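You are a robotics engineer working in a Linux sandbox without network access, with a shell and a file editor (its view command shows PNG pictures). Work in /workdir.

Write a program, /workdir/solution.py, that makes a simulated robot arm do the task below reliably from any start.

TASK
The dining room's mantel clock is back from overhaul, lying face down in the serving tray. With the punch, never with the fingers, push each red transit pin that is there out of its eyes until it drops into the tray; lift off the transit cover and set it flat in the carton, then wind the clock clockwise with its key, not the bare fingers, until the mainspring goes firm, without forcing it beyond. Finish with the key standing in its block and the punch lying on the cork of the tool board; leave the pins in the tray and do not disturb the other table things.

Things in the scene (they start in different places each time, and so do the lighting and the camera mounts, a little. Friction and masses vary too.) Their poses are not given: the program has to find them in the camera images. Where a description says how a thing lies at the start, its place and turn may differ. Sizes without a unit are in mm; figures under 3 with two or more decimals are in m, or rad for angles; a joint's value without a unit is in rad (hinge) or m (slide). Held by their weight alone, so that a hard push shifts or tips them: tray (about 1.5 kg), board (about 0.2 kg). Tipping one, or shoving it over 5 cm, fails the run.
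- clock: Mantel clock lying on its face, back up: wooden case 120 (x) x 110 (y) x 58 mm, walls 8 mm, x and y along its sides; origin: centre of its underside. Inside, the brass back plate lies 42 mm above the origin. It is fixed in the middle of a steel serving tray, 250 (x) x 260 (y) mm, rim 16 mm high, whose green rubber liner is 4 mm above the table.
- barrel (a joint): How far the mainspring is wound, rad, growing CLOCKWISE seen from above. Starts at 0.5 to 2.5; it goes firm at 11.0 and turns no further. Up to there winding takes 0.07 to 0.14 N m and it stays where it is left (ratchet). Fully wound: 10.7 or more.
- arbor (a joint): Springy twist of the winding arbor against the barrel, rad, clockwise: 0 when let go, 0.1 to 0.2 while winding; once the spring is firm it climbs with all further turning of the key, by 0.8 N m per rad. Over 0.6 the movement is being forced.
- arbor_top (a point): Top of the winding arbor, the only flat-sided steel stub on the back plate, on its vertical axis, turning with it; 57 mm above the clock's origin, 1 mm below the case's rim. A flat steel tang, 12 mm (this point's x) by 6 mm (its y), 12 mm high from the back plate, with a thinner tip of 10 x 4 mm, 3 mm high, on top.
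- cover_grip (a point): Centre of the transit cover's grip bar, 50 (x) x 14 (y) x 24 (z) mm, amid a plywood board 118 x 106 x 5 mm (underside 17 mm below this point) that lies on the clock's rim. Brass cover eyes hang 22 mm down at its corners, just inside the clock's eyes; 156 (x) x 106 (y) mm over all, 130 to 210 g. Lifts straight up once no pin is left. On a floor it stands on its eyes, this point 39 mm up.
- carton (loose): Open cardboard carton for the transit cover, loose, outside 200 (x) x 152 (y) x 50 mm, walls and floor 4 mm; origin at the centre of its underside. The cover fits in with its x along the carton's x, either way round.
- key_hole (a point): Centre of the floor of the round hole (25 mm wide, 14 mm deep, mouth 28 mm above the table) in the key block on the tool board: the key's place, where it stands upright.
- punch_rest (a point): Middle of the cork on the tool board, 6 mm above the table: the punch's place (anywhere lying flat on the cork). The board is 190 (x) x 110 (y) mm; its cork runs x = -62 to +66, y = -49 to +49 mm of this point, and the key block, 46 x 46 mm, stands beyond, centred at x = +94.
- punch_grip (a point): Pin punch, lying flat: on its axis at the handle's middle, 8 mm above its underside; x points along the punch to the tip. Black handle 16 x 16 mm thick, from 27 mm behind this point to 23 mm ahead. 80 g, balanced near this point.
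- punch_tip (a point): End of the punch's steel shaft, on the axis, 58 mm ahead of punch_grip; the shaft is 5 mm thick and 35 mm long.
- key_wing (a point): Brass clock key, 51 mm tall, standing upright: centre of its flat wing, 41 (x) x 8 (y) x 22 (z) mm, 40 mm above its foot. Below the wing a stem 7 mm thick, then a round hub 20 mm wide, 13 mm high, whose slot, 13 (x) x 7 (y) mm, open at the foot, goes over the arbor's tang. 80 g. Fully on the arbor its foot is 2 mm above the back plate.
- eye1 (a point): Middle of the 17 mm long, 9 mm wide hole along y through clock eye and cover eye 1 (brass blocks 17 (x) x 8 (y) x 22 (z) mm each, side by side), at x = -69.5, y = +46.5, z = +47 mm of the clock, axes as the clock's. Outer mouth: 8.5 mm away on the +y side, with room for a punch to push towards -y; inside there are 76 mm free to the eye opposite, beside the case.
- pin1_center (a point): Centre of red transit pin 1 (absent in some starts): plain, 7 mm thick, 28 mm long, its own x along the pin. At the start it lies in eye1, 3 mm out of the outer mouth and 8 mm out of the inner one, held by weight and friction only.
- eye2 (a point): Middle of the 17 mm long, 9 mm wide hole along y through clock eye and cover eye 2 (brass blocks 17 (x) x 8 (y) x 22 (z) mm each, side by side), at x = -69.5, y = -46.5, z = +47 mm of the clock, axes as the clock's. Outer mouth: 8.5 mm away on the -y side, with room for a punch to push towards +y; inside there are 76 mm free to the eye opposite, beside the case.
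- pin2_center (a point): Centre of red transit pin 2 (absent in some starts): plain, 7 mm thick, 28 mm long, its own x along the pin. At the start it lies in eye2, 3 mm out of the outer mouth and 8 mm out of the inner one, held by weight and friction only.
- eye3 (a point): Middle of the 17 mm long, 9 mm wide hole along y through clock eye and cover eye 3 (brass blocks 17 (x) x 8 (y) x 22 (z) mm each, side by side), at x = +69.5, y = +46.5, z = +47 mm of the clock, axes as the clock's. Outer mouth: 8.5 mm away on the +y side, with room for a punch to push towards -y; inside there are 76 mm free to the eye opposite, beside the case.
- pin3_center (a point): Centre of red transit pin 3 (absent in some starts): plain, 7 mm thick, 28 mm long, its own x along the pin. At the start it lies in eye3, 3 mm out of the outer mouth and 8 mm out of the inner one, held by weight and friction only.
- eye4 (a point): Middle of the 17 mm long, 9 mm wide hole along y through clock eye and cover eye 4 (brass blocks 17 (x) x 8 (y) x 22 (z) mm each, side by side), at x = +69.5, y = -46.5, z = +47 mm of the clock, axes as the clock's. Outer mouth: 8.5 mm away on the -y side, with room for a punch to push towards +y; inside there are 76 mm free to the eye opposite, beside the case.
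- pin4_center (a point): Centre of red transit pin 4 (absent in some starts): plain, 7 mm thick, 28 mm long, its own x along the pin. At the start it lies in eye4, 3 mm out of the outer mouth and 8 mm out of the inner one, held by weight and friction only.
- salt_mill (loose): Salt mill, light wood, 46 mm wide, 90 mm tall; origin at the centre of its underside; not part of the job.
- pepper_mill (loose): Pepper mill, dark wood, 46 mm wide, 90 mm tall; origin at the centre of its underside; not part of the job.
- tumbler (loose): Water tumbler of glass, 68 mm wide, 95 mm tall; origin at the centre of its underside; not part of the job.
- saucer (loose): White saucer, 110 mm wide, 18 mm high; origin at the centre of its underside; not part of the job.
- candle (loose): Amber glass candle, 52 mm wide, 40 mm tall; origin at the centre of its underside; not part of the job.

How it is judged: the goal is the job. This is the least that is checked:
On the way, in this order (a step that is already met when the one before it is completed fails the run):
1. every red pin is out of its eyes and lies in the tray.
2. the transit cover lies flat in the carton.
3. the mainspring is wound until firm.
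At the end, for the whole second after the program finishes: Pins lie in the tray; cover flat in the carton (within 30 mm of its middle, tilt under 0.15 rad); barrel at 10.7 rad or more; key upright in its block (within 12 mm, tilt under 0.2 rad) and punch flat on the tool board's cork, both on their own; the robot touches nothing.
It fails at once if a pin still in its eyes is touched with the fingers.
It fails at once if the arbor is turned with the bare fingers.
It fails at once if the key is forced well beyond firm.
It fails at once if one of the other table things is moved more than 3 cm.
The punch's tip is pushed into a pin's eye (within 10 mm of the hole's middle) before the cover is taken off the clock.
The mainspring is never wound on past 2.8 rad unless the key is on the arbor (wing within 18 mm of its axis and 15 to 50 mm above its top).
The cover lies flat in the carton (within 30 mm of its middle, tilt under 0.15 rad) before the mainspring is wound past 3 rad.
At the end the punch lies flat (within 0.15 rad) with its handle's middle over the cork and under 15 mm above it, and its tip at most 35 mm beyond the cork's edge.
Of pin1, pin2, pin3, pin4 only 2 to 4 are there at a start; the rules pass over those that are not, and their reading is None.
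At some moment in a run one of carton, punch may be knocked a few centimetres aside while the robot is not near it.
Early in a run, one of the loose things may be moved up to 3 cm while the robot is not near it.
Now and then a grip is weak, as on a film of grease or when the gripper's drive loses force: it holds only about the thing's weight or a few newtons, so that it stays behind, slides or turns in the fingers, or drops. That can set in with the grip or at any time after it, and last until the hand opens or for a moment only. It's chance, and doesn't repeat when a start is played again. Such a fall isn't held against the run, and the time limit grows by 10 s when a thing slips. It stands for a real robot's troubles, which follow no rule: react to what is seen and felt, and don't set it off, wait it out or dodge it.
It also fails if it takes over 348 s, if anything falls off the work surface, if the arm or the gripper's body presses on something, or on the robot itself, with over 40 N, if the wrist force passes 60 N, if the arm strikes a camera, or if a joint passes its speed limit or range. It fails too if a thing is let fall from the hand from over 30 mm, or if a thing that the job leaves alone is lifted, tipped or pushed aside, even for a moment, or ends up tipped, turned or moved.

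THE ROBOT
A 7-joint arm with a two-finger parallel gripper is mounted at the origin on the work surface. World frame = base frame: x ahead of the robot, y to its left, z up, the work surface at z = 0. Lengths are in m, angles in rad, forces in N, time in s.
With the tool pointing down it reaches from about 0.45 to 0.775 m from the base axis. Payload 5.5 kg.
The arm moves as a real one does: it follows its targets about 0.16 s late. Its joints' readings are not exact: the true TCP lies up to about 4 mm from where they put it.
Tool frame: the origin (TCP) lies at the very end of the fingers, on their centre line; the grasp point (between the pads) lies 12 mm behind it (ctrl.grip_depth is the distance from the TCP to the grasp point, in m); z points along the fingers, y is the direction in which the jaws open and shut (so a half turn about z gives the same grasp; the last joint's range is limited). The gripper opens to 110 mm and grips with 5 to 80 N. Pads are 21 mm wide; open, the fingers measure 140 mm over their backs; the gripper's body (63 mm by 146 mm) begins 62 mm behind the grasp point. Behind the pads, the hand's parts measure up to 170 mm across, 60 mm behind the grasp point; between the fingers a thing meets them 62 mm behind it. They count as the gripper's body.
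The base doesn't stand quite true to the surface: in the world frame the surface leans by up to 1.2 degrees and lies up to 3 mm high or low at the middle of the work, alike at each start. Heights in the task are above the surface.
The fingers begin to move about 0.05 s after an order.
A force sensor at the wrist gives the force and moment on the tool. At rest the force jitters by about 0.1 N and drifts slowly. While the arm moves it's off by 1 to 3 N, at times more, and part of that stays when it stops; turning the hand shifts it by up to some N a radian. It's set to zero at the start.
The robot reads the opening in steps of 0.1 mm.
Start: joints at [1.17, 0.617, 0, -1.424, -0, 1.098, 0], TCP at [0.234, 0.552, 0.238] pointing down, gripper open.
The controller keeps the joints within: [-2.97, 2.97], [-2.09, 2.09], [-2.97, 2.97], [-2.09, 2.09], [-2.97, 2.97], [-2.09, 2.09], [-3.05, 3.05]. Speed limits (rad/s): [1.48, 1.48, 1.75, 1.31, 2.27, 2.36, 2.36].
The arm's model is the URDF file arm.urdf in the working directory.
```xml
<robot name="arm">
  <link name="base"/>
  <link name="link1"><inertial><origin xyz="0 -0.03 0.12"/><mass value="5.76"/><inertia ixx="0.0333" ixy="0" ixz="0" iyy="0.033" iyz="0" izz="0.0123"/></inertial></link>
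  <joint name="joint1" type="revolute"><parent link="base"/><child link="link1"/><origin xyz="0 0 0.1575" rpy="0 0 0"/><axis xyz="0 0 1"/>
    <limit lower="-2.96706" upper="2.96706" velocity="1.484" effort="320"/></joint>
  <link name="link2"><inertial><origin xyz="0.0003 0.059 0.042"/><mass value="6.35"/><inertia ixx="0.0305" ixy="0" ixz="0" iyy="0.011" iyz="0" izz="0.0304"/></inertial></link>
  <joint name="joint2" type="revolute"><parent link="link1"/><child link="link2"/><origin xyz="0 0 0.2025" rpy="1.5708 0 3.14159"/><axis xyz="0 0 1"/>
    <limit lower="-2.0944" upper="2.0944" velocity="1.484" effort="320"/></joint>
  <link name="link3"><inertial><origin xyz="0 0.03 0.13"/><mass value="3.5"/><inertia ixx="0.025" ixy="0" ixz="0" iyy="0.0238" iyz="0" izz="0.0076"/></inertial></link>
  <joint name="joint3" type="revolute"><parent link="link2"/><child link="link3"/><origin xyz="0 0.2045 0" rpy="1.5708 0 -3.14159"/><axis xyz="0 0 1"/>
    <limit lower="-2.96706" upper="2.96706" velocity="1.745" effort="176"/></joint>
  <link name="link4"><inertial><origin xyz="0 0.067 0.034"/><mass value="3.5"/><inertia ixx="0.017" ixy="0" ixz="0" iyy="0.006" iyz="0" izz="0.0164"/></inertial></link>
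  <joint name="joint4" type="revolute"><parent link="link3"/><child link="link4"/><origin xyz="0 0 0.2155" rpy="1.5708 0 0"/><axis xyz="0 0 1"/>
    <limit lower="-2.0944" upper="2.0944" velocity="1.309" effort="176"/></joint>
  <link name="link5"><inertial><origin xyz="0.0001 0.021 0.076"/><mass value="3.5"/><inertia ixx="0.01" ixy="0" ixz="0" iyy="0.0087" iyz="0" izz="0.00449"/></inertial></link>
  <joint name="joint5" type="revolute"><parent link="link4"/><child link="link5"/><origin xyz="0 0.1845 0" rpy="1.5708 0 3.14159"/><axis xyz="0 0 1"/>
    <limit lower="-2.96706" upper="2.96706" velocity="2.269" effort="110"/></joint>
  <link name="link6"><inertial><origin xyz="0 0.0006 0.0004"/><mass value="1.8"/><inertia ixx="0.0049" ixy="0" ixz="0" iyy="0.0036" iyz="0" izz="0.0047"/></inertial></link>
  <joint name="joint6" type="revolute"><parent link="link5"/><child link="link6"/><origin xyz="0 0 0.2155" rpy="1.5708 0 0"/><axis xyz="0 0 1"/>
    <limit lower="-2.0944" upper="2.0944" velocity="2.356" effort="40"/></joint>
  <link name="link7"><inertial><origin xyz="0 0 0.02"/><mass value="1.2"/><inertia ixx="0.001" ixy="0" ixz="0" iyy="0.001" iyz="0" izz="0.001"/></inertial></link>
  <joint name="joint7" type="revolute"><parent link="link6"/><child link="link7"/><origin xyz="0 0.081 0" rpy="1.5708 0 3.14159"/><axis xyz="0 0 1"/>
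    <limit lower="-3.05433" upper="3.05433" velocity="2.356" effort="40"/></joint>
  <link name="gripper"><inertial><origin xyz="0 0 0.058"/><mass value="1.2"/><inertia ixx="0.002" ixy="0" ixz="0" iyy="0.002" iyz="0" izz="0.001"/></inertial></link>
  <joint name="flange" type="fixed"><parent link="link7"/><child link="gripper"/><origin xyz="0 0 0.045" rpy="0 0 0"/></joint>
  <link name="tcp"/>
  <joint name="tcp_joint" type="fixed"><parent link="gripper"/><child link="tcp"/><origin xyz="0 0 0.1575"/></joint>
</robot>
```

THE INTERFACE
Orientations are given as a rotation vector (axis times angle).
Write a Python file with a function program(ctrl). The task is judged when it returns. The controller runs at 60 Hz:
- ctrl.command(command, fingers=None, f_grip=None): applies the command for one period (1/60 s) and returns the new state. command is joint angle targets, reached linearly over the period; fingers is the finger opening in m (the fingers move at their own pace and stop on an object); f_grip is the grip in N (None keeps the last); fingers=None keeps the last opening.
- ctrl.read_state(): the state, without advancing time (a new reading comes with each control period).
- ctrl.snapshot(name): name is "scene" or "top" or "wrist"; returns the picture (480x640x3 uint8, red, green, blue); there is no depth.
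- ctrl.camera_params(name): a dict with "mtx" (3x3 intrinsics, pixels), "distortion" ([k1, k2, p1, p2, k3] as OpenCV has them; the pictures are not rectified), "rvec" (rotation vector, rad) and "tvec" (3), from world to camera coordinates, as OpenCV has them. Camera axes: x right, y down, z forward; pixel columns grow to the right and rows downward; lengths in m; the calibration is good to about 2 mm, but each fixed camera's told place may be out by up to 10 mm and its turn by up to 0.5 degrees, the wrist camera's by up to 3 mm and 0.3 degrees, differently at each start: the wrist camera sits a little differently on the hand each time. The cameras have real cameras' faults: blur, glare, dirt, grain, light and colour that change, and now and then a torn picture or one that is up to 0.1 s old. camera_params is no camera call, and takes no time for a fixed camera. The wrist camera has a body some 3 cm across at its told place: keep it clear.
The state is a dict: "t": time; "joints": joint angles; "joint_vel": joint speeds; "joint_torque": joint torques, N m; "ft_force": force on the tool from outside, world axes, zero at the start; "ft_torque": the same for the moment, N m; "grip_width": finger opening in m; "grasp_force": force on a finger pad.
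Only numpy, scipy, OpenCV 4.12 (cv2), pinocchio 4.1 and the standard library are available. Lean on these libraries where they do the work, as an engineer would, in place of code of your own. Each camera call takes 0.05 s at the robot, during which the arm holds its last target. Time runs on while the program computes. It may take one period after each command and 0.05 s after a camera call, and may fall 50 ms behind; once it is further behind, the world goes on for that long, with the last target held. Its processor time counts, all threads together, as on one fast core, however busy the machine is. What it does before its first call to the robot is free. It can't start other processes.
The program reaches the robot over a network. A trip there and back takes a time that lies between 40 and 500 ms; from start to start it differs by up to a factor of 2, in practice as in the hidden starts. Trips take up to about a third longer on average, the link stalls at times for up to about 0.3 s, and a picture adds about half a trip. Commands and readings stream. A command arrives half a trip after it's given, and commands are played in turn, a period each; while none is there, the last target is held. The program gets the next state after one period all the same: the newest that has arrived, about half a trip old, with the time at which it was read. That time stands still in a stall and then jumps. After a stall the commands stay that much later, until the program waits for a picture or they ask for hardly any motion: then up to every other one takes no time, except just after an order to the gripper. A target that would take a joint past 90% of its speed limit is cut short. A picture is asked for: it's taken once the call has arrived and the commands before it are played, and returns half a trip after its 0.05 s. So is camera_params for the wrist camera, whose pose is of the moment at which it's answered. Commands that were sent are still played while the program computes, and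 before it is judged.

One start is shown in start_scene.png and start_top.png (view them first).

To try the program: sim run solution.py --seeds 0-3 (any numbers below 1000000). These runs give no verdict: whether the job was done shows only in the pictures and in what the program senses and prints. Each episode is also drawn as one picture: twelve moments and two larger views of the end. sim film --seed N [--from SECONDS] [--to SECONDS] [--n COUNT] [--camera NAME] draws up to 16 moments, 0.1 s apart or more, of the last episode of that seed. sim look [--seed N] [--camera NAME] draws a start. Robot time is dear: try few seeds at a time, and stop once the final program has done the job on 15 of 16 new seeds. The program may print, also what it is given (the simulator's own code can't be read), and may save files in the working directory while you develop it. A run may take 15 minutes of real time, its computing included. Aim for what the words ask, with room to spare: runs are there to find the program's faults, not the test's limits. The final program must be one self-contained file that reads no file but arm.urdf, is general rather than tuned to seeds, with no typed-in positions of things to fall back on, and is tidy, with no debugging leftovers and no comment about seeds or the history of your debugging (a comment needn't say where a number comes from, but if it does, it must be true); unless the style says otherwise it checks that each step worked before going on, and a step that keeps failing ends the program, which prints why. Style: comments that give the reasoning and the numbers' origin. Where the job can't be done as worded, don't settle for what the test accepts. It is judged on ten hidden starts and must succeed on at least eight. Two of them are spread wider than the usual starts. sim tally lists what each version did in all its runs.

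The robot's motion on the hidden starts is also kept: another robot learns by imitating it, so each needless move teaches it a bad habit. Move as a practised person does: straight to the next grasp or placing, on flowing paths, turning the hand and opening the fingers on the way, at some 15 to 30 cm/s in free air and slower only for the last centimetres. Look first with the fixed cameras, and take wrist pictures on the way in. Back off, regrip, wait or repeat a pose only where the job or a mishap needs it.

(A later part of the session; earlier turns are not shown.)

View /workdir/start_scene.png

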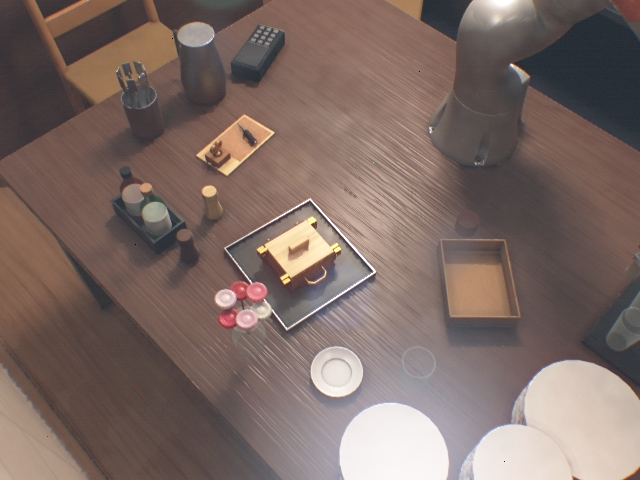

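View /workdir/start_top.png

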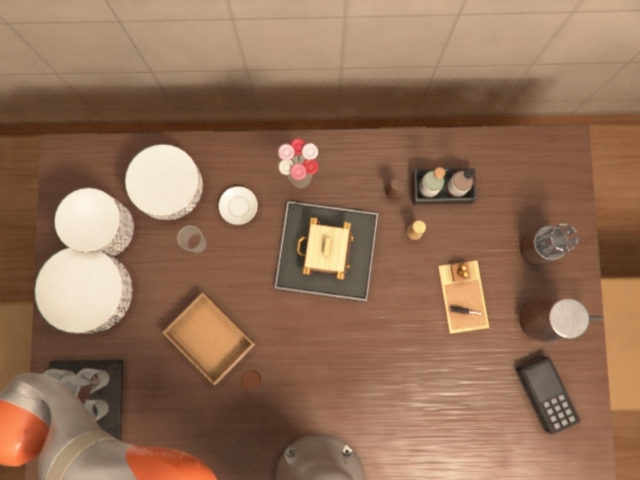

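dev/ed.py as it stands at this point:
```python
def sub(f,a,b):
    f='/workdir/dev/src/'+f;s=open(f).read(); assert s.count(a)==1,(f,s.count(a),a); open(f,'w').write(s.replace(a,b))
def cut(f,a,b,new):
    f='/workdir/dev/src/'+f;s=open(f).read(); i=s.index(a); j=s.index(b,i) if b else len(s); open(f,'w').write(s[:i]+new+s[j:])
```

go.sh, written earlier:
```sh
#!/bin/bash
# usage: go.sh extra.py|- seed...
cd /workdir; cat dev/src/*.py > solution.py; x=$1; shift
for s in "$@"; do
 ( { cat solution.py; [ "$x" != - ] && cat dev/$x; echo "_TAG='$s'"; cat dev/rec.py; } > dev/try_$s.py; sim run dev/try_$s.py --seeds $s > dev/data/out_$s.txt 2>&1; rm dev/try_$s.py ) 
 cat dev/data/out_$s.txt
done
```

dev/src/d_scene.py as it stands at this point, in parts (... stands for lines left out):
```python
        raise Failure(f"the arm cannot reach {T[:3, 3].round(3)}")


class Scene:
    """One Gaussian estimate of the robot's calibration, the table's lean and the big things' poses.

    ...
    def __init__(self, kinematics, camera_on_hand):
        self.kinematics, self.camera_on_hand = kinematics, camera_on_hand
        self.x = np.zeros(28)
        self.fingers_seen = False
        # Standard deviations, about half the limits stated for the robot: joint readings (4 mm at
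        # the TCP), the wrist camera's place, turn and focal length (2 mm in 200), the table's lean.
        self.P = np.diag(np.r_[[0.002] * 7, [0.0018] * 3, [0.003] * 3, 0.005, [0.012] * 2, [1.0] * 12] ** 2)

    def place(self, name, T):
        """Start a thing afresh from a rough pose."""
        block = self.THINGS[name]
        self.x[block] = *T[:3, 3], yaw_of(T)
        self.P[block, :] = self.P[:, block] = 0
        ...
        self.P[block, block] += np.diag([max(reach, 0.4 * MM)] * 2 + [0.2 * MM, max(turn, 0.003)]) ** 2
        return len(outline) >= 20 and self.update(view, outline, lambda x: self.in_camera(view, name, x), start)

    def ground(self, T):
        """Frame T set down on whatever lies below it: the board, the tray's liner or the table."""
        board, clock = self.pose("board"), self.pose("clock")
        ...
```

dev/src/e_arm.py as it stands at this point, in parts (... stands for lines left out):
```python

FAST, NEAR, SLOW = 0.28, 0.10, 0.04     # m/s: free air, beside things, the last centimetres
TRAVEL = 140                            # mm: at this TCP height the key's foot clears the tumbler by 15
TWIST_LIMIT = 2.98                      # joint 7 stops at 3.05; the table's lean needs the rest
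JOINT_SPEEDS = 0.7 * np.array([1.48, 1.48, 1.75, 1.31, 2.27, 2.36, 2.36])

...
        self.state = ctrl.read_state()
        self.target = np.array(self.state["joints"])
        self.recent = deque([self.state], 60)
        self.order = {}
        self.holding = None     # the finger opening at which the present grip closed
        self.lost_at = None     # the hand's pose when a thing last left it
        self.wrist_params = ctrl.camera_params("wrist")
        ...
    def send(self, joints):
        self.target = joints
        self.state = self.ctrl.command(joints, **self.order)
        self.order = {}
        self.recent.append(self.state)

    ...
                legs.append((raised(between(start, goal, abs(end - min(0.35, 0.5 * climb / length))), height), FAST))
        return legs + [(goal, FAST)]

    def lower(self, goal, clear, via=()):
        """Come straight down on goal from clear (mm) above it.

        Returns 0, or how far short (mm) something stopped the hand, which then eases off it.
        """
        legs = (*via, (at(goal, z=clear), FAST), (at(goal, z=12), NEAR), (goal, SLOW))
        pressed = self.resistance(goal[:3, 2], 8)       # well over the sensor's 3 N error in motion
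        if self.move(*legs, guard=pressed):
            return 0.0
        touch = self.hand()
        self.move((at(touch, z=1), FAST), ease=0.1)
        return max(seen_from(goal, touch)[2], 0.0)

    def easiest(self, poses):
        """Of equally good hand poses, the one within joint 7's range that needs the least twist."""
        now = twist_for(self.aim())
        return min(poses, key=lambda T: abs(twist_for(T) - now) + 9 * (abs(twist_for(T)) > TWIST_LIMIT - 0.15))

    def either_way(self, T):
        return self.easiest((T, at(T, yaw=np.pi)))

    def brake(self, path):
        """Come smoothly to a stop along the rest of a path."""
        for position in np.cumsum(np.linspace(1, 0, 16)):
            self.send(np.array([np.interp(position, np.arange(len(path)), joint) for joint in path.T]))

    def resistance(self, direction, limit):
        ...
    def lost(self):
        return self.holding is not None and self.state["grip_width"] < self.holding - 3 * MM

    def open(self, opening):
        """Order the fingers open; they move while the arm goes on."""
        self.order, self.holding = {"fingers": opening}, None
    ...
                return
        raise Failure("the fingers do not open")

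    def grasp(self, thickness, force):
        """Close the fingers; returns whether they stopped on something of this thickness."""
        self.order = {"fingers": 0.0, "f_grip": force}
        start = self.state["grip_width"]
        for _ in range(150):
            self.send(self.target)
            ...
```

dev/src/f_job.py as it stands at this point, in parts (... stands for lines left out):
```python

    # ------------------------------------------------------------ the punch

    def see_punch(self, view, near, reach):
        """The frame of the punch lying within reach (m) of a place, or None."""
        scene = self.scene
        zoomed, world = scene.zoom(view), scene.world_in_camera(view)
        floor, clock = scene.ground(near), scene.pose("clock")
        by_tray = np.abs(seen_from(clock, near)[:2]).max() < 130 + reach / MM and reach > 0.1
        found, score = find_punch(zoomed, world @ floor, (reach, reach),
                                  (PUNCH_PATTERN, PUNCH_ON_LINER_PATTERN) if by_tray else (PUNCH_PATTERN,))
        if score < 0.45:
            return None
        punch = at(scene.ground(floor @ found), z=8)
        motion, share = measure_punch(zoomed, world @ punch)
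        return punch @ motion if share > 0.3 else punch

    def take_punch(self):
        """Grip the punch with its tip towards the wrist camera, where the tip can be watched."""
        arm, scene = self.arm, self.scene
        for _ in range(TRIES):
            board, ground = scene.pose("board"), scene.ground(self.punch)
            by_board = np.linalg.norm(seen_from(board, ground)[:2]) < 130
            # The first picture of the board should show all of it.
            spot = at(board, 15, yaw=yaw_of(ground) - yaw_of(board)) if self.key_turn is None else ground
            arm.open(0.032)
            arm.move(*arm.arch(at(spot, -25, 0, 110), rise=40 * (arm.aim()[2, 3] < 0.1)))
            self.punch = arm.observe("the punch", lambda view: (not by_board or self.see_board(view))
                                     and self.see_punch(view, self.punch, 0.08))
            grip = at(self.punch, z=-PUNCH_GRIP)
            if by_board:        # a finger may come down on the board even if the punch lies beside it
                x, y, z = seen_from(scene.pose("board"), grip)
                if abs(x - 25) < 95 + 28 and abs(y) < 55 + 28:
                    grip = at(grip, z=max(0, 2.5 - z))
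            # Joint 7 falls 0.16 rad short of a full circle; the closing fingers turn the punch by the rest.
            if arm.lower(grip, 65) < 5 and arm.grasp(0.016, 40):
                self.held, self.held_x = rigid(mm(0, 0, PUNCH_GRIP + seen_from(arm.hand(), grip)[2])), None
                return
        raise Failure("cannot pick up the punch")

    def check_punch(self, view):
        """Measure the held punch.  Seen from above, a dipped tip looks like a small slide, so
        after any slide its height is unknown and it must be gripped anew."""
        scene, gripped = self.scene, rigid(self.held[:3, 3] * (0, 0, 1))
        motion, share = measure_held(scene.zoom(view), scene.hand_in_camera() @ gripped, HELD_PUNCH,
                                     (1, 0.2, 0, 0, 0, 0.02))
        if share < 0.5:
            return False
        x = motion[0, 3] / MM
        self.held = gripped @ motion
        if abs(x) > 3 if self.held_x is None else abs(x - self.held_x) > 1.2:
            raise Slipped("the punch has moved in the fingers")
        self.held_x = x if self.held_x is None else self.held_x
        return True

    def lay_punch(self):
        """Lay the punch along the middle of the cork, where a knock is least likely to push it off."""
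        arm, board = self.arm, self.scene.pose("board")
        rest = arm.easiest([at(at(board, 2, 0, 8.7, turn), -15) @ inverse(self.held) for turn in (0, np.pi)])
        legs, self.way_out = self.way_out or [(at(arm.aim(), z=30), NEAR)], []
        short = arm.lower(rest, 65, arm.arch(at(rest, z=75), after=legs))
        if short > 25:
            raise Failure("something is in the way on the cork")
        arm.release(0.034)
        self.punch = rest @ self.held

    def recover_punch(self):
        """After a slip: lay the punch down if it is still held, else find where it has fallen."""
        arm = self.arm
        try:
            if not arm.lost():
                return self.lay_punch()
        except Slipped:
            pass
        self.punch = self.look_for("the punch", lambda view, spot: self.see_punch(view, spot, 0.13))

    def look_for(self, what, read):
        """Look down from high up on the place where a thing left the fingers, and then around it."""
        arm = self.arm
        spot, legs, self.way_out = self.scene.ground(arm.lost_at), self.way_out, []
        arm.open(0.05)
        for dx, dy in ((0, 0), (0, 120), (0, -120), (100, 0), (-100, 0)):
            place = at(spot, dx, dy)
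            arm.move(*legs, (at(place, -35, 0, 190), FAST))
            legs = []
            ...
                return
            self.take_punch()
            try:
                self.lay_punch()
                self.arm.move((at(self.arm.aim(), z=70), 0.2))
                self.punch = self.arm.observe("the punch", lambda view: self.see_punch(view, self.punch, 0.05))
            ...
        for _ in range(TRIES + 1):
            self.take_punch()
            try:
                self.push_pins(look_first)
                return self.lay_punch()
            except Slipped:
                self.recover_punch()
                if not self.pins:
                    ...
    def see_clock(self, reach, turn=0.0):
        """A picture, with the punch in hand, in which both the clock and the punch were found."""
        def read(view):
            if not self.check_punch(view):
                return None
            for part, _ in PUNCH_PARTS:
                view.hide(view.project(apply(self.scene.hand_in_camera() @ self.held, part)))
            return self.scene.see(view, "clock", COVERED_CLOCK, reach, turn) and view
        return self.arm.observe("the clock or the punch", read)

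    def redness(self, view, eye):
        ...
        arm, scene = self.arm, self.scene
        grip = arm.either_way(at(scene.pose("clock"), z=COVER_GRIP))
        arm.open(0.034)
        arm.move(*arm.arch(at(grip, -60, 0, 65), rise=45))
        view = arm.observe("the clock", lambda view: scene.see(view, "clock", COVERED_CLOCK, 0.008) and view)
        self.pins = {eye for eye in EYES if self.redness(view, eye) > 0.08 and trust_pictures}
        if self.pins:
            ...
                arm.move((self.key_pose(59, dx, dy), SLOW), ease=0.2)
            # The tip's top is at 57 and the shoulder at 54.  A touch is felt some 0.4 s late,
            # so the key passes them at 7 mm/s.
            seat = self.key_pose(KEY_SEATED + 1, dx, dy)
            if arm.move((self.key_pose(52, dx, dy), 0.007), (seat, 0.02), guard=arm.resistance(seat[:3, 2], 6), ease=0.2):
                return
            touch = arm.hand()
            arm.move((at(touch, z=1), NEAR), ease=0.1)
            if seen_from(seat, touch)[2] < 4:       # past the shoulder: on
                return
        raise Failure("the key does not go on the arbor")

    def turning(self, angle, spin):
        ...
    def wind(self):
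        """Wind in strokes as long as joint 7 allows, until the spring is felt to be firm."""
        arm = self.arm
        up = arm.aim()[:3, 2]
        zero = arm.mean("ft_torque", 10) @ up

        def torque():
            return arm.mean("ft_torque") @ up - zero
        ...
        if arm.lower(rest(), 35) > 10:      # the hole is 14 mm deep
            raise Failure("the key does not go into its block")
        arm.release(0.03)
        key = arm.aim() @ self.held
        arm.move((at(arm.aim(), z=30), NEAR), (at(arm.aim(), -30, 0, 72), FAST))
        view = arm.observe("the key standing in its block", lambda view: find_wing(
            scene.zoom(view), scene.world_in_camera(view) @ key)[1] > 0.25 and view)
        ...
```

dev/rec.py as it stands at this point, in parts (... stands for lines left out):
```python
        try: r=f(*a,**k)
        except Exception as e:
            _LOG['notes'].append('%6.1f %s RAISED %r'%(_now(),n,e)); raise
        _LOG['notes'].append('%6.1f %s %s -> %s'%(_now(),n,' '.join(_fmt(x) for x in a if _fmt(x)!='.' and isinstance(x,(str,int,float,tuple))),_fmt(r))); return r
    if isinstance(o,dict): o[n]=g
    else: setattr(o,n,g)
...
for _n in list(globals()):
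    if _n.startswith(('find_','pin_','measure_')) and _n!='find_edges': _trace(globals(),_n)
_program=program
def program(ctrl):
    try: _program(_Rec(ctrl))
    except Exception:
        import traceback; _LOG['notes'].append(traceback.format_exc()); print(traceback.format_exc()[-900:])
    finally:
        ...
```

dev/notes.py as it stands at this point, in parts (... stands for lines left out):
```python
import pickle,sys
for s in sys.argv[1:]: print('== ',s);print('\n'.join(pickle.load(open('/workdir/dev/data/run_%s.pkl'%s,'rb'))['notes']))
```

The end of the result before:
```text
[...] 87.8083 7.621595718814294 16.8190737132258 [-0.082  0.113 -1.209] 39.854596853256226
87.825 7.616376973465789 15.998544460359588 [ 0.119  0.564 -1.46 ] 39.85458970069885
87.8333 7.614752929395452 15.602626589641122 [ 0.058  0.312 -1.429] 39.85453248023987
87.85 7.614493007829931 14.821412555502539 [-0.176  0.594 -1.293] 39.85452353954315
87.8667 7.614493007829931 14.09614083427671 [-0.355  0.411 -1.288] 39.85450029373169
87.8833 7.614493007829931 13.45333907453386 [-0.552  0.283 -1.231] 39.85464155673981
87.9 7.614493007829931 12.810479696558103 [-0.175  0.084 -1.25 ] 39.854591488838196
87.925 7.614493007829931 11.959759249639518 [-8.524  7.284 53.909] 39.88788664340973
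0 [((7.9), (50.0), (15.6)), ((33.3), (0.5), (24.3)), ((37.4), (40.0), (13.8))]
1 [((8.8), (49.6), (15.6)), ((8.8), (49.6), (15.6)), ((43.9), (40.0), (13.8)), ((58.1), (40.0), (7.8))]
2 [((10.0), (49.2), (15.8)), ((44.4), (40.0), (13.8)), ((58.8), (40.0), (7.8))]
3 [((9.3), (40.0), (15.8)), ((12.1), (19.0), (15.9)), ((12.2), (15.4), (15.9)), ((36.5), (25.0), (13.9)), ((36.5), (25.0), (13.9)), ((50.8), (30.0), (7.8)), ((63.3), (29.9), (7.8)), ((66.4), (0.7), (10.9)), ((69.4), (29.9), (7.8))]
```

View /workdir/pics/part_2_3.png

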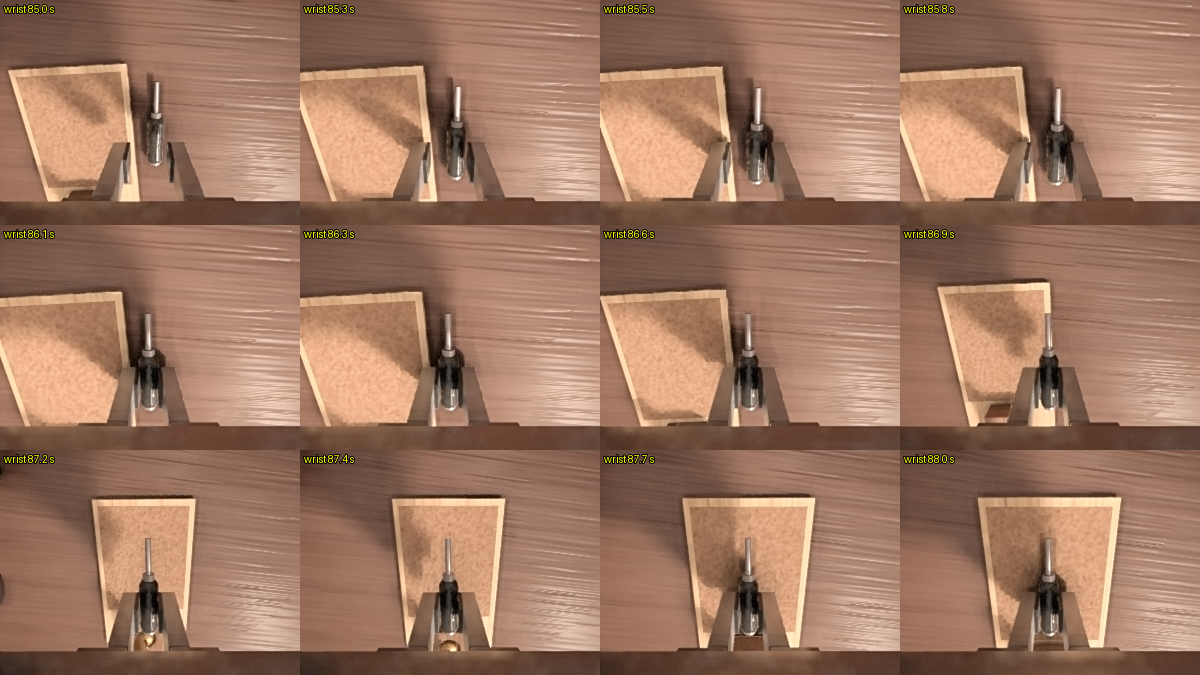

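```bash
cd /workdir/dev; python3 - <<'E'
from ed import *
cut('d_scene.py','    def ground(self, T):',None,'''    def headroom(self, points):
        """How far (mm) each point is above whatever stands below it."""
        board = apply(inverse(self.pose("board")), points) / MM
        clock = apply(inverse(self.pose("clock")), points) / MM
        # The table's height is best known from the nearer of the two.
        room = np.where(np.hypot(*board.T[:2]) < np.hypot(*clock.T[:2]), board[:, 2] + 6, clock[:, 2] + 4)
        for name, blocks in self.relief.items():
            x, y, z = apply(inverse(self.pose(name)), points).T / MM
            for x0, x1, y0, y1, top in blocks:
                room = np.where((x0 < x) & (x < x1) & (y0 < y) & (y < y1), np.minimum(room, z - top), room)
        return room

    def ground(self, T):
        """Frame T laid flat on whatever stands below it."""
        flat = placed(T[:3, 3], yaw_of(T), self.x[self.TILT])
        return at(flat, z=-self.headroom(flat[None, :3, 3])[0])

''')
sub('d_scene.py','class Scene:','''def walls(x, y, thickness, top):
    return [(-x, x, y - thickness, y, top), (-x, x, -y, thickness - y, top),
            (x - thickness, x, -y, y, top), (-x, thickness - x, -y, y, top)]


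class Scene:''')
sub('d_scene.py','''        self.fingers_seen = False
''','''        self.fingers_seen = False
        # What a finger could come down on, as blocks (x0, x1, y0, y1, top) in each thing's frame.
        self.relief = {
            "board": [(-70, 120, -55, 55, 0), (71, 117, -23, 23, 22)],
            "clock": [(-125, 125, -130, 130, 0), *walls(125, 130, 4, 12), (-60, 60, -55, 55, 63),
                      (-78, 78, 38, 55, 63), (-78, 78, -55, -38, 63), (-25, 25, -7, 7, 87)],
            "carton": [(-100, 100, -76, 76, 4), *walls(100, 76, 4, 50)]}
''')
cut('e_arm.py','    def lower(','    def easiest','''    def lower(self, goal, clear, via=()):
        """Come straight down on goal from clear (mm) above it.

        Returns 0, or how far short (mm) something stopped the hand, which then eases off it.
        A hard touch passes 60 N long before the link reports it, so the grip is eased for the
        last 3 cm: a held thing that lands early just slides up between the fingers.
        """
        pressed = self.resistance(goal[:3, 2], 8)       # well over the sensor's 3 N error in motion

        def guard():
            if self.holding is not None and np.linalg.norm(seen_from(goal, self.aim())) < 30:
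                self.squeeze(GENTLE)
            return pressed()

        if self.move(*via, (at(goal, z=clear), FAST), (at(goal, z=12), NEAR), (goal, SLOW), guard=guard):
            return 0.0
        return max(seen_from(goal, self.ease_off())[2], 0.0)

    def ease_off(self):
        """Go back to just above where the hand last read; returns that reading."""
        touch = self.hand()
        self.move((at(touch, z=1), FAST), ease=0.1)
        return touch

''')
sub('e_arm.py','''    def open(self''','''    def squeeze(self, force):
        if force != self.force:
            self.order, self.force = {"f_grip": force}, force

    def open(self''')
sub('e_arm.py','''        self.order = {"fingers": 0.0, "f_grip": force}
''','''        self.order, self.force = {"fingers": 0.0, "f_grip": force}, force
''')
sub('e_arm.py','''        self.order = {}
        self.holding''','''        self.order, self.force = {}, None
        self.holding''')
sub('e_arm.py','TWIST_LIMIT = 2.98 ','FIRM, GENTLE = 35, 12                   # N of grip; at 12 N a thing slides well before the 60 N limit\nTWIST_LIMIT = 2.98 ')
sub('e_arm.py','def grasp(self, thickness, force)','def grasp(self, thickness)')
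sub('e_arm.py','{"fingers": 0.0, "f_grip": force}, force','{"fingers": 0.0, "f_grip": FIRM}, FIRM')
import re
s=open('src/f_job.py').read();s=re.sub(r'grasp\((0\.0\d+), \d+\)',r'grasp(\1)',s);open('src/f_job.py','w').write(s)
cut('f_job.py','    def see_punch(','    def recover_punch','''    def see_punch(self, view, near, reach):
        """The frame of the punch lying within reach (m) of a place, or None."""
        scene = self.scene
        zoomed, world = scene.zoom(view), scene.world_in_camera(view)
        floor = scene.ground(near)
        in_tray = np.abs(seen_from(scene.pose("clock"), near)[:2]).max() < 160
        patterns = (PUNCH_PATTERN, PUNCH_ON_LINER_PATTERN) if in_tray else (PUNCH_PATTERN,)
        for _ in range(2):      # once more if it turns out to lie on another level
            found, score = find_punch(zoomed, world @ floor, (reach, reach), patterns)
            ground = scene.ground(floor @ found)
            if abs(seen_from(floor, ground)[2]) < 10:
                break
            floor, reach = ground, 0.05
        if score < 0.45:
            return None
        punch = at(ground, z=8)
        motion, share = measure_punch(zoomed, world @ punch)
        return punch @ motion if share > 0.3 else punch

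    def punch_grip(self):
        """A hand pose for the punch in which the fingers stay 2.5 mm above all around it."""
        fingers = grid(span(12, 4), np.r_[-np.arange(14, 34, 2), np.arange(14, 34, 2)], [0])
        body = grid(span(33, 11), span(77, 11), [72])
        options = []
        for dx in (0, 12, -12):
            for dy in (0, 4, -4):
                grip = at(self.punch, dx, dy, -PUNCH_GRIP)
                lift = max(0, 2.5 - self.scene.headroom(apply(grip, MM * np.vstack([fingers, body]))).min())
                options.append((lift + 0.1 * abs(dx) + 0.3 * abs(dy), lift, at(grip, z=lift)))
        _, lift, grip = min(options, key=lambda option: option[0])
        if lift > 10:       # the pads would have less than 3 mm of the handle
            raise Failure("the punch lies where the fingers cannot get at it")
        return grip

    def take_punch(self):
        """Grip the punch with its tip towards the wrist camera, where the tip can be watched."""
        arm, scene = self.arm, self.scene
        for _ in range(TRIES):
            board, ground = scene.pose("board"), scene.ground(self.punch)
            by_board = np.linalg.norm(seen_from(board, ground)[:2]) < 100
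            # The first picture of the board should show all of it.
            spot = at(board, 15, yaw=yaw_of(ground) - yaw_of(board)) if self.key_turn is None else ground
            watch = at(spot, -25, 0, 110)
            arm.open(0.032)
            arm.move(*arm.arch(watch, 110, rise=np.clip(-seen_from(watch, arm.aim())[2] - 20, 0, 40)))
            self.punch = arm.observe("the punch", lambda view: (not by_board or self.see_board(view))
                                     and self.see_punch(view, self.punch, 0.08))
            grip = self.punch_grip()
            # Joint 7 falls 0.3 rad short of a full circle; the closing fingers turn the punch by the rest.
            if arm.lower(grip, 65) < 5 and arm.grasp(0.016):
                self.held, self.held_x = rigid(MM * seen_from(arm.aim(), self.punch) * (1, 0, 1)), None
                self.gripped = self.held
                return
        raise Failure("cannot pick up the punch")

    def check_punch(self, view):
        """Measure the held punch.  Seen from above, a dipped tip looks like a small slide, so
        after any slide its height is unknown and it must be gripped anew."""
        scene = self.scene
        motion, share = measure_held(scene.zoom(view), scene.hand_in_camera() @ self.gripped, HELD_PUNCH,
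                                     (1, 0.2, 0, 0, 0, 0.02))
        x = motion[0, 3] / MM
        slid = abs(x) > 3 if self.held_x is None else abs(x - self.held_x) > 1.2
        if share < 0.3 or (slid and share > 0.55):
            raise Slipped("the punch has moved in the fingers")
        if share > 0.85:        # against the liner a highlight can pass for the shaft's edge
            self.held = self.gripped @ motion
            self.held_x = x if self.held_x is None else self.held_x

    def lay_punch(self, drop=1.0):
        """Lay the punch along the middle of the cork, where a knock is least likely to push it off."""
        arm, board = self.arm, self.scene.pose("board")
        rest = arm.easiest([at(at(board, 2, 0, 8 + drop, turn), -15) @ inverse(self.gripped) for turn in (0, np.pi)])
        legs, self.way_out = self.way_out or [(at(arm.aim(), z=30), NEAR)], []
        if arm.lower(rest, 60, arm.arch(at(rest, z=75), after=legs)) > 25:
            raise Failure("something is in the way on the cork")
        arm.release(0.032)
        self.punch = rest @ self.gripped

''')
sub('f_job.py','''                return self.lay_punch()
        except Slipped:
            pass''','''                return self.lay_punch(drop=5)
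        except Slipped:
            pass''')
sub('f_job.py','''                self.lay_punch()
                self.arm.move((at(self.arm.aim(), z=70), 0.2))''','''                self.lay_punch(drop=3)      # it may have lain aslant on the board's edge
                self.arm.move((at(self.arm.aim(), z=30), NEAR), (at(self.arm.aim(), -15, 0, 90), FAST))''')
sub('f_job.py','''            try:
                self.push_pins(look_first)''','''            try:
                x, y, _ = seen_from(self.scene.pose("board"), self.punch)
                if abs(x) > 64 or abs(y) > 50:
                    raise Slipped("it did not lie flat on the board, so its tip's height is in doubt")
                self.push_pins(look_first)''')
sub('f_job.py','''            if not self.check_punch(view):
                return None
''','''            self.check_punch(view)
''')
sub('f_job.py','"the clock or the punch"','"the clock"')
sub('f_job.py','at(grip, -60, 0, 65), rise=45','at(grip, -48, 0, 70), rise=45')
sub('f_job.py','''            seat = self.key_pose(KEY_SEATED + 1, dx, dy)
''','''            seat = self.key_pose(KEY_SEATED + 1, dx, dy)
            arm.squeeze(GENTLE)
''')
sub('f_job.py','''            touch = arm.hand()
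            arm.move((at(touch, z=1), NEAR), ease=0.1)
            if seen_from(seat, touch)[2] < 4:       # past the shoulder: on
                return
''','''            deepest, touch = arm.aim(), arm.ease_off()
            # What the hand went on after the touch, less a millimetre or two of lag, the key slid up.
            self.held[2, 3] += MM * max(0, seen_from(deepest, touch)[2] - 1.5)
            if seen_from(seat, touch)[2] < 4:       # past the shoulder: on
                return
''')
sub('f_job.py','''        up = arm.aim()[:3, 2]
''','''        up = arm.aim()[:3, 2]
        arm.squeeze(FIRM)
''')
cut('f_job.py','        key = arm.aim() @ self.held\n        arm.move((at(arm.aim(), z=30), NEAR), (at(arm.aim(), -30','\n\ndef program','''        if punch is not None:
            self.punch = punch
            if not self.punch_on_cork():
                return
        key = arm.aim() @ self.held
        arm.move((at(arm.aim(), z=30), NEAR), (at(arm.aim(), -20, 0, 80), FAST))
        arm.observe("the key standing in its block", lambda view: find_wing(
            scene.zoom(view), scene.world_in_camera(view) @ key)[1] > 0.25)
        if punch is None:
            arm.lost_at = self.punch
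            self.punch = self.look_for("the punch", lambda view, spot: self.see_punch(view, spot, 0.13))
''')
s=open('rec.py').read().replace("isinstance(x,(str,int,float,tuple))","isinstance(x,(str,int,float,tuple)) and len(_fmt(x))<30");open('rec.py','w').write(s)
E
cat > x2.py <<'E'

_pp=Job.push_pin;_n=[0]
def push_pin(self,eye):
    _pp(self,eye);arm=self.arm
    if len(self.pins)==1 or not _n[0]:
        _n[0]+=1;arm.move((self.punch_pose(eye,-7),SLOW));arm.wait(.6);base=arm.aim();o=[]
        for ax,sg in((2,1),(2,-1)):
            d=np.zeros(3);d[ax]=sg*4;g=arm.resistance(-sg*base[:3,ax],.7)
            arm.move((at(base,*d),.0015),guard=g,ease=.1);o.append(seen_from(base,arm.hand())[ax]);arm.move((base,.01),ease=.1);arm.wait(.6)
        print('z walls',np.round(o,2))
Job.push_pin=push_pin
E
cat > grip.py <<'E'
import pickle,sys,numpy as np
for n in sys.argv[1:]:
    L=pickle.load(open('/workdir/dev/data/run_%s.pkl'%n,'rb'));f=None;closed=False;t0=0;out=[];last=None
    for q,k,s in L['steps']:
        if k: t0=s['t'];f=k.get('f_grip',f);closed=k['fingers']==0 if 'fingers' in k else closed
        if closed and s['t']>t0+.8 and abs(s['grasp_force']-f)>2:
            if last is None or abs(s['grasp_force']-last)>1.5: out.append('%.1f:%.1fN/%d w%.1f'%(s['t'],s['grasp_force'],f,s['grip_width']*1e3));last=s['grasp_force']
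        else: last=None
    print(n,out[:14])
E
./go.sh x2.py 4 5 6; python3 grip.py 3 4 5 6; python3 notes.py 4 5 6| grep -v "> None\|redness\|measure_wheel" | cut -c1-200
```

```text
seed 4: ran (26.59 s, 1.12 s of it while the program computed)
  peaks (forces smoothed over 0.04 s; joint_speed as a share of its limit): {'wrist_N': 3.94, 'joint_speed': 0.7}
  printed:
    
      File "/workdir/dev/try_4.py", line 1607, in g
        try: r=f(*a,**k)
               ~^^^^^^^^
      File "/workdir/dev/try_4.py", line 961, in run
        self.unpin(look_first=True)
        ~~~~~~~~~~^^^^^^^^^^^^^^^^^
      File "/workdir/dev/try_4.py", line 1607, in g
        try: r=f(*a,**k)
               ~^^^^^^^^
      File "/workdir/dev/try_4.py", line 1142, in unpin
        self.push_pins(look_first)
        ~~~~~~~~~~~~~~^^^^^^^^^^^^
      File "/workdir/dev/try_4.py", line 1607, in g
        try: r=f(*a,**k)
               ~^^^^^^^^
      File "/workdir/dev/try_4.py", line 1187, in push_pins
        self.push_pin(eye)
        ~~~~~~~~~~~~~^^^^^
      File "/workdir/dev/try_4.py", line 1607, in g
        try: r=f(*a,**k)
               ~^^^^^^^^
      File "/workdir/dev/try_4.py", line 1574, in push_pin
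        _n[0]+=1;arm.move((self.punch_pose(eye,-7),SLOW));arm.wait(.6);base=arm.aim();o=[]
        ^^^^^^^^
    TypeError: can only concatenate str (not "int") to str
seed 4 drawn, picture: /workdir/pics/film_23_4.png
1 run
seed 5: ran (32.28 s, 1.07 s of it while the program computed)
  peaks (forces smoothed over 0.04 s; joint_speed as a share of its limit): {'wrist_N': 3.15, 'joint_speed': 0.7}
  printed:
    
      File "/workdir/dev/try_5.py", line 1607, in g
        try: r=f(*a,**k)
               ~^^^^^^^^
      File "/workdir/dev/try_5.py", line 961, in run
        self.unpin(look_first=True)
        ~~~~~~~~~~^^^^^^^^^^^^^^^^^
      File "/workdir/dev/try_5.py", line 1607, in g
        try: r=f(*a,**k)
               ~^^^^^^^^
      File "/workdir/dev/try_5.py", line 1142, in unpin
        self.push_pins(look_first)
        ~~~~~~~~~~~~~~^^^^^^^^^^^^
      File "/workdir/dev/try_5.py", line 1607, in g
        try: r=f(*a,**k)
               ~^^^^^^^^
      File "/workdir/dev/try_5.py", line 1187, in push_pins
        self.push_pin(eye)
        ~~~~~~~~~~~~~^^^^^
      File "/workdir/dev/try_5.py", line 1607, in g
        try: r=f(*a,**k)
               ~^^^^^^^^
      File "/workdir/dev/try_5.py", line 1574, in push_pin
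        _n[0]+=1;arm.move((self.punch_pose(eye,-7),SLOW));arm.wait(.6);base=arm.aim();o=[]
        ^^^^^^^^
    TypeError: can only concatenate str (not "int") to str
seed 5 drawn, picture: /workdir/pics/film_24_5.png
1 run
seed 6: ran (37.43 s, 1.25 s of it while the program computed)
  peaks (forces smoothed over 0.04 s; joint_speed as a share of its limit): {'wrist_N': 3.58, 'joint_speed': 0.7}
  printed:
    
      File "/workdir/dev/try_6.py", line 1607, in g
        try: r=f(*a,**k)
               ~^^^^^^^^
      File "/workdir/dev/try_6.py", line 961, in run
        self.unpin(look_first=True)
        ~~~~~~~~~~^^^^^^^^^^^^^^^^^
      File "/workdir/dev/try_6.py", line 1607, in g
        try: r=f(*a,**k)
               ~^^^^^^^^
      File "/workdir/dev/try_6.py", line 1142, in unpin
        self.push_pins(look_first)
        ~~~~~~~~~~~~~~^^^^^^^^^^^^
      File "/workdir/dev/try_6.py", line 1607, in g
        try: r=f(*a,**k)
               ~^^^^^^^^
      File "/workdir/dev/try_6.py", line 1187, in push_pins
        self.push_pin(eye)
        ~~~~~~~~~~~~~^^^^^
      File "/workdir/dev/try_6.py", line 1607, in g
        try: r=f(*a,**k)
               ~^^^^^^^^
      File "/workdir/dev/try_6.py", line 1574, in push_pin
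        _n[0]+=1;arm.move((self.punch_pose(eye,-7),SLOW));arm.wait(.6);base=arm.aim();o=[]
        ^^^^^^^^
    TypeError: can only concatenate str (not "int") to str
seed 6 drawn, picture: /workdir/pics/film_25_6.png
1 run
3 ['12.1:24.4N/40 w15.9', '12.1:19.0N/40 w15.9', '12.2:15.6N/40 w15.9']
4 []
5 ['9.2:1.9N/35 w16.0', '9.5:0.0N/35 w8.4']
6 []
==  4
   1.4 find_punch (0.036, 0.046) -> (T[ 36. -38.   8.] yaw 0.000, 0.580)
   1.4 find_punch (0.036, 0.046) -> (T[-2. 38.  8.] yaw 0.000, 0.865)
   1.4 find_punch (0.060, 0.050) -> (T[-2. 38.  8.] yaw 0.000, 0.870)
   6.5 see board 0.035 0.100 -> True
   6.5 find_wing  -> (0.419, 0.639)
   6.5 find_punch (0.080, 0.080) -> (T[10. -4.  8.] yaw 0.000, 0.820)
   6.5 measure_punch  -> (T[-0.2  0.7  0. ] yaw 0.044, 0.878)
   6.5 see_punch 0.080 -> T[ 404.1 -239.4   12.9] yaw -0.132
   6.5 punch_grip  -> T[ 404.1 -239.4    7.9] yaw -0.132
   8.5 lower 65 -> 0.000
   8.8 grasp 0.016 -> True
  11.6 measure_held (1, 0.200, 0, 0, 0, 0.020) -> (T[0.7 0.  0. ] yaw 0.003, 1.000)
  11.6 see clock 0.035 0.100 -> True
         low share 0.66 of 35
  13.5 measure_held (1, 0.200, 0, 0, 0, 0.020) -> (T[ 0.4 -0.1 -0. ] yaw -0.014, 0.657)
  13.5 see clock 0.004 0.000 -> True
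         low share 0.66 of 35
  17.4 measure_held (1, 0.200, 0, 0, 0, 0.020) -> (T[ 0.4 -0.1 -0. ] yaw -0.019, 0.657)
  17.4 see clock 0.004 0.000 -> True
         low share 0.69 of 35
  23.3 measure_held (1, 0.200, 0, 0, 0, 0.020) -> (T[0.8 0.  0. ] yaw 0.006, 0.686)
  23.3 see clock 0.004 0.000 -> True
  25.1 push_pin RAISED TypeError('can only concatenate str (not "int") to str')
  25.1 push_pins RAISED TypeError('can only concatenate str (not "int") to str')
  25.1 unpin RAISED TypeError('can only concatenate str (not "int") to str')
  25.1 run RAISED TypeError('can only concatenate str (not "int") to str')
Traceback (most recent call last):
  File "/workdir/dev/try_4.py", line 1626, in program
    try: _program(_Rec(ctrl))
         ~~~~~~~~^^^^^^^^^^^^
  File "/workdir/dev/try_4.py", line 1565, in program
    Job(ctrl).run()
    ~~~~~~~~~~~~~^^
  File "/workdir/dev/try_4.py", line 1607, in g
    try: r=f(*a,**k)
           ~^^^^^^^^
  File "/workdir/dev/try_4.py", line 961, in run
    self.unpin(look_first=True)
    ~~~~~~~~~~^^^^^^^^^^^^^^^^^
  File "/workdir/dev/try_4.py", line 1607, in g
    try: r=f(*a,**k)
           ~^^^^^^^^
  File "/workdir/dev/try_4.py", line 1142, in unpin
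    self.push_pins(look_first)
    ~~~~~~~~~~~~~~^^^^^^^^^^^^
  File "/workdir/dev/try_4.py", line 1607, in g
    try: r=f(*a,**k)
           ~^^^^^^^^
  File "/workdir/dev/try_4.py", line 1187, in push_pins
    self.push_pin(eye)
    ~~~~~~~~~~~~~^^^^^
  File "/workdir/dev/try_4.py", line 1607, in g
    try: r=f(*a,**k)
           ~^^^^^^^^
  File "/workdir/dev/try_4.py", line 1574, in push_pin
    _n[0]+=1;arm.move((self.punch_pose(eye,-7),SLOW));arm.wait(.6);base=arm.aim();o=[]
    ^^^^^^^^
TypeError: can only concatenate str (not "int") to str

==  5
   1.6 find_punch (0.036, 0.046) -> (T[36.  0.  8.] yaw -0.175, 0.593)
   1.6 find_punch (0.036, 0.046) -> (T[0. 0. 8.] yaw 0.000, 0.833)
   1.6 find_punch (0.060, 0.050) -> (T[0. 0. 8.] yaw 0.000, 0.840)
   6.5 see board 0.035 0.100 -> True
   6.5 find_wing  -> (2.723, 0.693)
   6.5 find_punch (0.080, 0.080) -> (T[4. 2. 8.] yaw 0.000, 0.722)
   6.5 measure_punch  -> (T[ 1.1  0.6 -0. ] yaw -0.050, 0.854)
   6.5 see_punch 0.080 -> T[ 534.8 -187.1   14.9] yaw -0.347
   6.5 punch_grip  -> T[ 534.8 -187.1    9.9] yaw -0.347
   8.4 lower 65 -> 0.000
   8.8 grasp 0.016 -> True
   9.7 push_pins RAISED Slipped('it left the fingers')
  11.2 find_punch (0.130, 0.130) -> (T[ 0. -2.  8.] yaw 0.000, 0.807)
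  11.2 measure_punch  -> (T[-0.   1.1  0. ] yaw -0.008, 0.869)
  11.2 see_punch 0.130 -> T[ 534.5 -187.7   14.9] yaw -0.352
  11.2 look_for the punch -> T[ 534.5 -187.7   14.9] yaw -0.352
  12.7 see board 0.015 0.050 -> True
  12.7 find_punch (0.080, 0.080) -> (T[0. 0. 8.] yaw 0.000, 0.776)
  12.7 measure_punch  -> (T[0.2 0.2 0. ] yaw -0.003, 0.850)
  12.7 see_punch 0.080 -> T[ 534.7 -187.6   15.1] yaw -0.355
  12.7 punch_grip  -> T[ 534.7 -187.5   10.1] yaw -0.355
  14.5 lower 65 -> 0.000
  14.9 grasp 0.016 -> True
  17.4 measure_held (1, 0.200, 0, 0, 0, 0.020) -> (T[0.2 0.  0. ] yaw 0.005, 0.971)
  17.4 see clock 0.035 0.100 -> True
  19.3 measure_held (1, 0.200, 0, 0, 0, 0.020) -> (T[ 0.  0. -0.] yaw 0.005, 0.714)
  19.3 see clock 0.004 0.000 -> True
         low share 0.31 of 35
  23.2 measure_held (1, 0.200, 0, 0, 0, 0.020) -> (T[-0.1 -0.  -0. ] yaw -0.001, 0.314)
  23.2 see clock 0.004 0.000 -> True
         low share 0.60 of 35
  29.1 measure_held (1, 0.200, 0, 0, 0, 0.020) -> (T[-0.3  0.1 -0. ] yaw 0.025, 0.600)
  29.1 see clock 0.004 0.000 -> True
  30.8 push_pin RAISED TypeError('can only concatenate str (not "int") to str')
  30.8 push_pins RAISED TypeError('can only concatenate str (not "int") to str')
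  30.8 unpin RAISED TypeError('can only concatenate str (not "int") to str')
  30.8 run RAISED TypeError('can only concatenate str (not "int") to str')
Traceback (most recent call last):
  File "/workdir/dev/try_5.py", line 1626, in program
    try: _program(_Rec(ctrl))
         ~~~~~~~~^^^^^^^^^^^^
  File "/workdir/dev/try_5.py", line 1565, in program
    Job(ctrl).run()
    ~~~~~~~~~~~~~^^
  File "/workdir/dev/try_5.py", line 1607, in g
    try: r=f(*a,**k)
           ~^^^^^^^^
  File "/workdir/dev/try_5.py", line 961, in run
    self.unpin(look_first=True)
    ~~~~~~~~~~^^^^^^^^^^^^^^^^^
  File "/workdir/dev/try_5.py", line 1607, in g
    try: r=f(*a,**k)
           ~^^^^^^^^
  File "/workdir/dev/try_5.py", line 1142, in unpin
    self.push_pins(look_first)
    ~~~~~~~~~~~~~~^^^^^^^^^^^^
  File "/workdir/dev/try_5.py", line 1607, in g
    try: r=f(*a,**k)
           ~^^^^^^^^
  File "/workdir/dev/try_5.py", line 1187, in push_pins
    self.push_pin(eye)
    ~~~~~~~~~~~~~^^^^^
  File "/workdir/dev/try_5.py", line 1607, in g
    try: r=f(*a,**k)
           ~^^^^^^^^
  File "/workdir/dev/try_5.py", line 1574, in push_pin
    _n[0]+=1;arm.move((self.punch_pose(eye,-7),SLOW));arm.wait(.6);base=arm.aim();o=[]
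    ^^^^^^^^
TypeError: can only concatenate str (not "int") to str

==  6
   1.4 find_punch (0.036, 0.046) -> (T[-18. -14.   8.] yaw 1.047, 0.808)
   1.4 find_punch (0.036, 0.046) -> (T[ 36. -10.   8.] yaw 2.269, 0.327)
   1.4 find_punch (0.060, 0.050) -> (T[-18. -14.   8.] yaw 1.047, 0.808)
   6.8 see board 0.035 0.100 -> True
   6.8 find_wing  -> (2.618, 0.723)
   6.8 find_punch (0.080, 0.080) -> (T[10. -4.  8.] yaw 0.000, 0.706)
         low share 0.45 of 121
   6.8 measure_punch  -> (T[ 0.7 -0.1  0. ] yaw -0.047, 0.455)
   6.8 see_punch 0.080 -> T[ 385.8 -322.1   12.6] yaw 0.980
   6.8 punch_grip  -> T[ 385.7 -322.     7.6] yaw 0.980
   8.8 lower 65 -> 0.000
   9.1 grasp 0.016 -> True
         low share 0.63 of 35
  12.1 measure_held (1, 0.200, 0, 0, 0, 0.020) -> (T[-4.1 -0.1 -0. ] yaw -0.022, 0.629)
  12.1 push_pins RAISED Slipped('the punch has moved in the fingers')
  15.6 lower 60 -> 0.000
  17.6 see board 0.015 0.050 -> True
  17.6 find_punch (0.080, 0.080) -> (T[-4.  0.  8.] yaw 0.000, 0.739)
         low share 0.56 of 126
  17.6 measure_punch  -> (T[-0.  -0.2 -0. ] yaw -0.007, 0.556)
  17.6 see_punch 0.080 -> T[ 380.5 -308.2   12.9] yaw -0.033
  17.6 punch_grip  -> T[ 380.5 -308.1    7.9] yaw -0.033
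  19.4 lower 65 -> 0.000
  19.7 grasp 0.016 -> True
         low share 0.57 of 35
  22.7 measure_held (1, 0.200, 0, 0, 0, 0.020) -> (T[-0.1 -0.1 -0. ] yaw -0.015, 0.571)
  22.7 see clock 0.035 0.100 -> True
         low share 0.69 of 35
  24.6 measure_held (1, 0.200, 0, 0, 0, 0.020) -> (T[-0. -0. -0.] yaw -0.013, 0.686)
  24.6 see clock 0.004 0.000 -> True
  30.4 measure_held (1, 0.200, 0, 0, 0, 0.020) -> (T[-0.   0.1 -0. ] yaw 0.010, 0.771)
  30.4 see clock 0.004 0.000 -> True
  34.3 measure_held (1, 0.200, 0, 0, 0, 0.020) -> (T[-0.1  0.1 -0. ] yaw 0.013, 0.829)
  34.3 see clock 0.004 0.000 -> True
  36.0 push_pin RAISED TypeError('can only concatenate str (not "int") to str')
  36.0 push_pins RAISED TypeError('can only concatenate str (not "int") to str')
  36.0 unpin RAISED TypeError('can only concatenate str (not "int") to str')
  36.0 run RAISED TypeError('can only concatenate str (not "int") to str')
Traceback (most recent call last):
  File "/workdir/dev/try_6.py", line 1626, in program
    try: _program(_Rec(ctrl))
         ~~~~~~~~^^^^^^^^^^^^
  File "/workdir/dev/try_6.py", line 1565, in program
    Job(ctrl).run()
    ~~~~~~~~~~~~~^^
  File "/workdir/dev/try_6.py", line 1607, in g
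    try: r=f(*a,**k)
           ~^^^^^^^^
  File "/workdir/dev/try_6.py", line 961, in run
    self.unpin(look_first=True)
    ~~~~~~~~~~^^^^^^^^^^^^^^^^^
  File "/workdir/dev/try_6.py", line 1607, in g
    try: r=f(*a,**k)
           ~^^^^^^^^
  File "/workdir/dev/try_6.py", line 1142, in unpin
    self.push_pins(look_first)
    ~~~~~~~~~~~~~~^^^^^^^^^^^^
  File "/workdir/dev/try_6.py", line 1607, in g
    try: r=f(*a,**k)
           ~^^^^^^^^
  File "/workdir/dev/try_6.py", line 1187, in push_pins
    self.push_pin(eye)
    ~~~~~~~~~~~~~^^^^^
  File "/workdir/dev/try_6.py", line 1607, in g
    try: r=f(*a,**k)
           ~^^^^^^^^
  File "/workdir/dev/try_6.py", line 1574, in push_pin
    _n[0]+=1;arm.move((self.punch_pose(eye,-7),SLOW));arm.wait(.6);base=arm.aim();o=[]
    ^^^^^^^^
TypeError: can only concatenate str (not "int") to str
```

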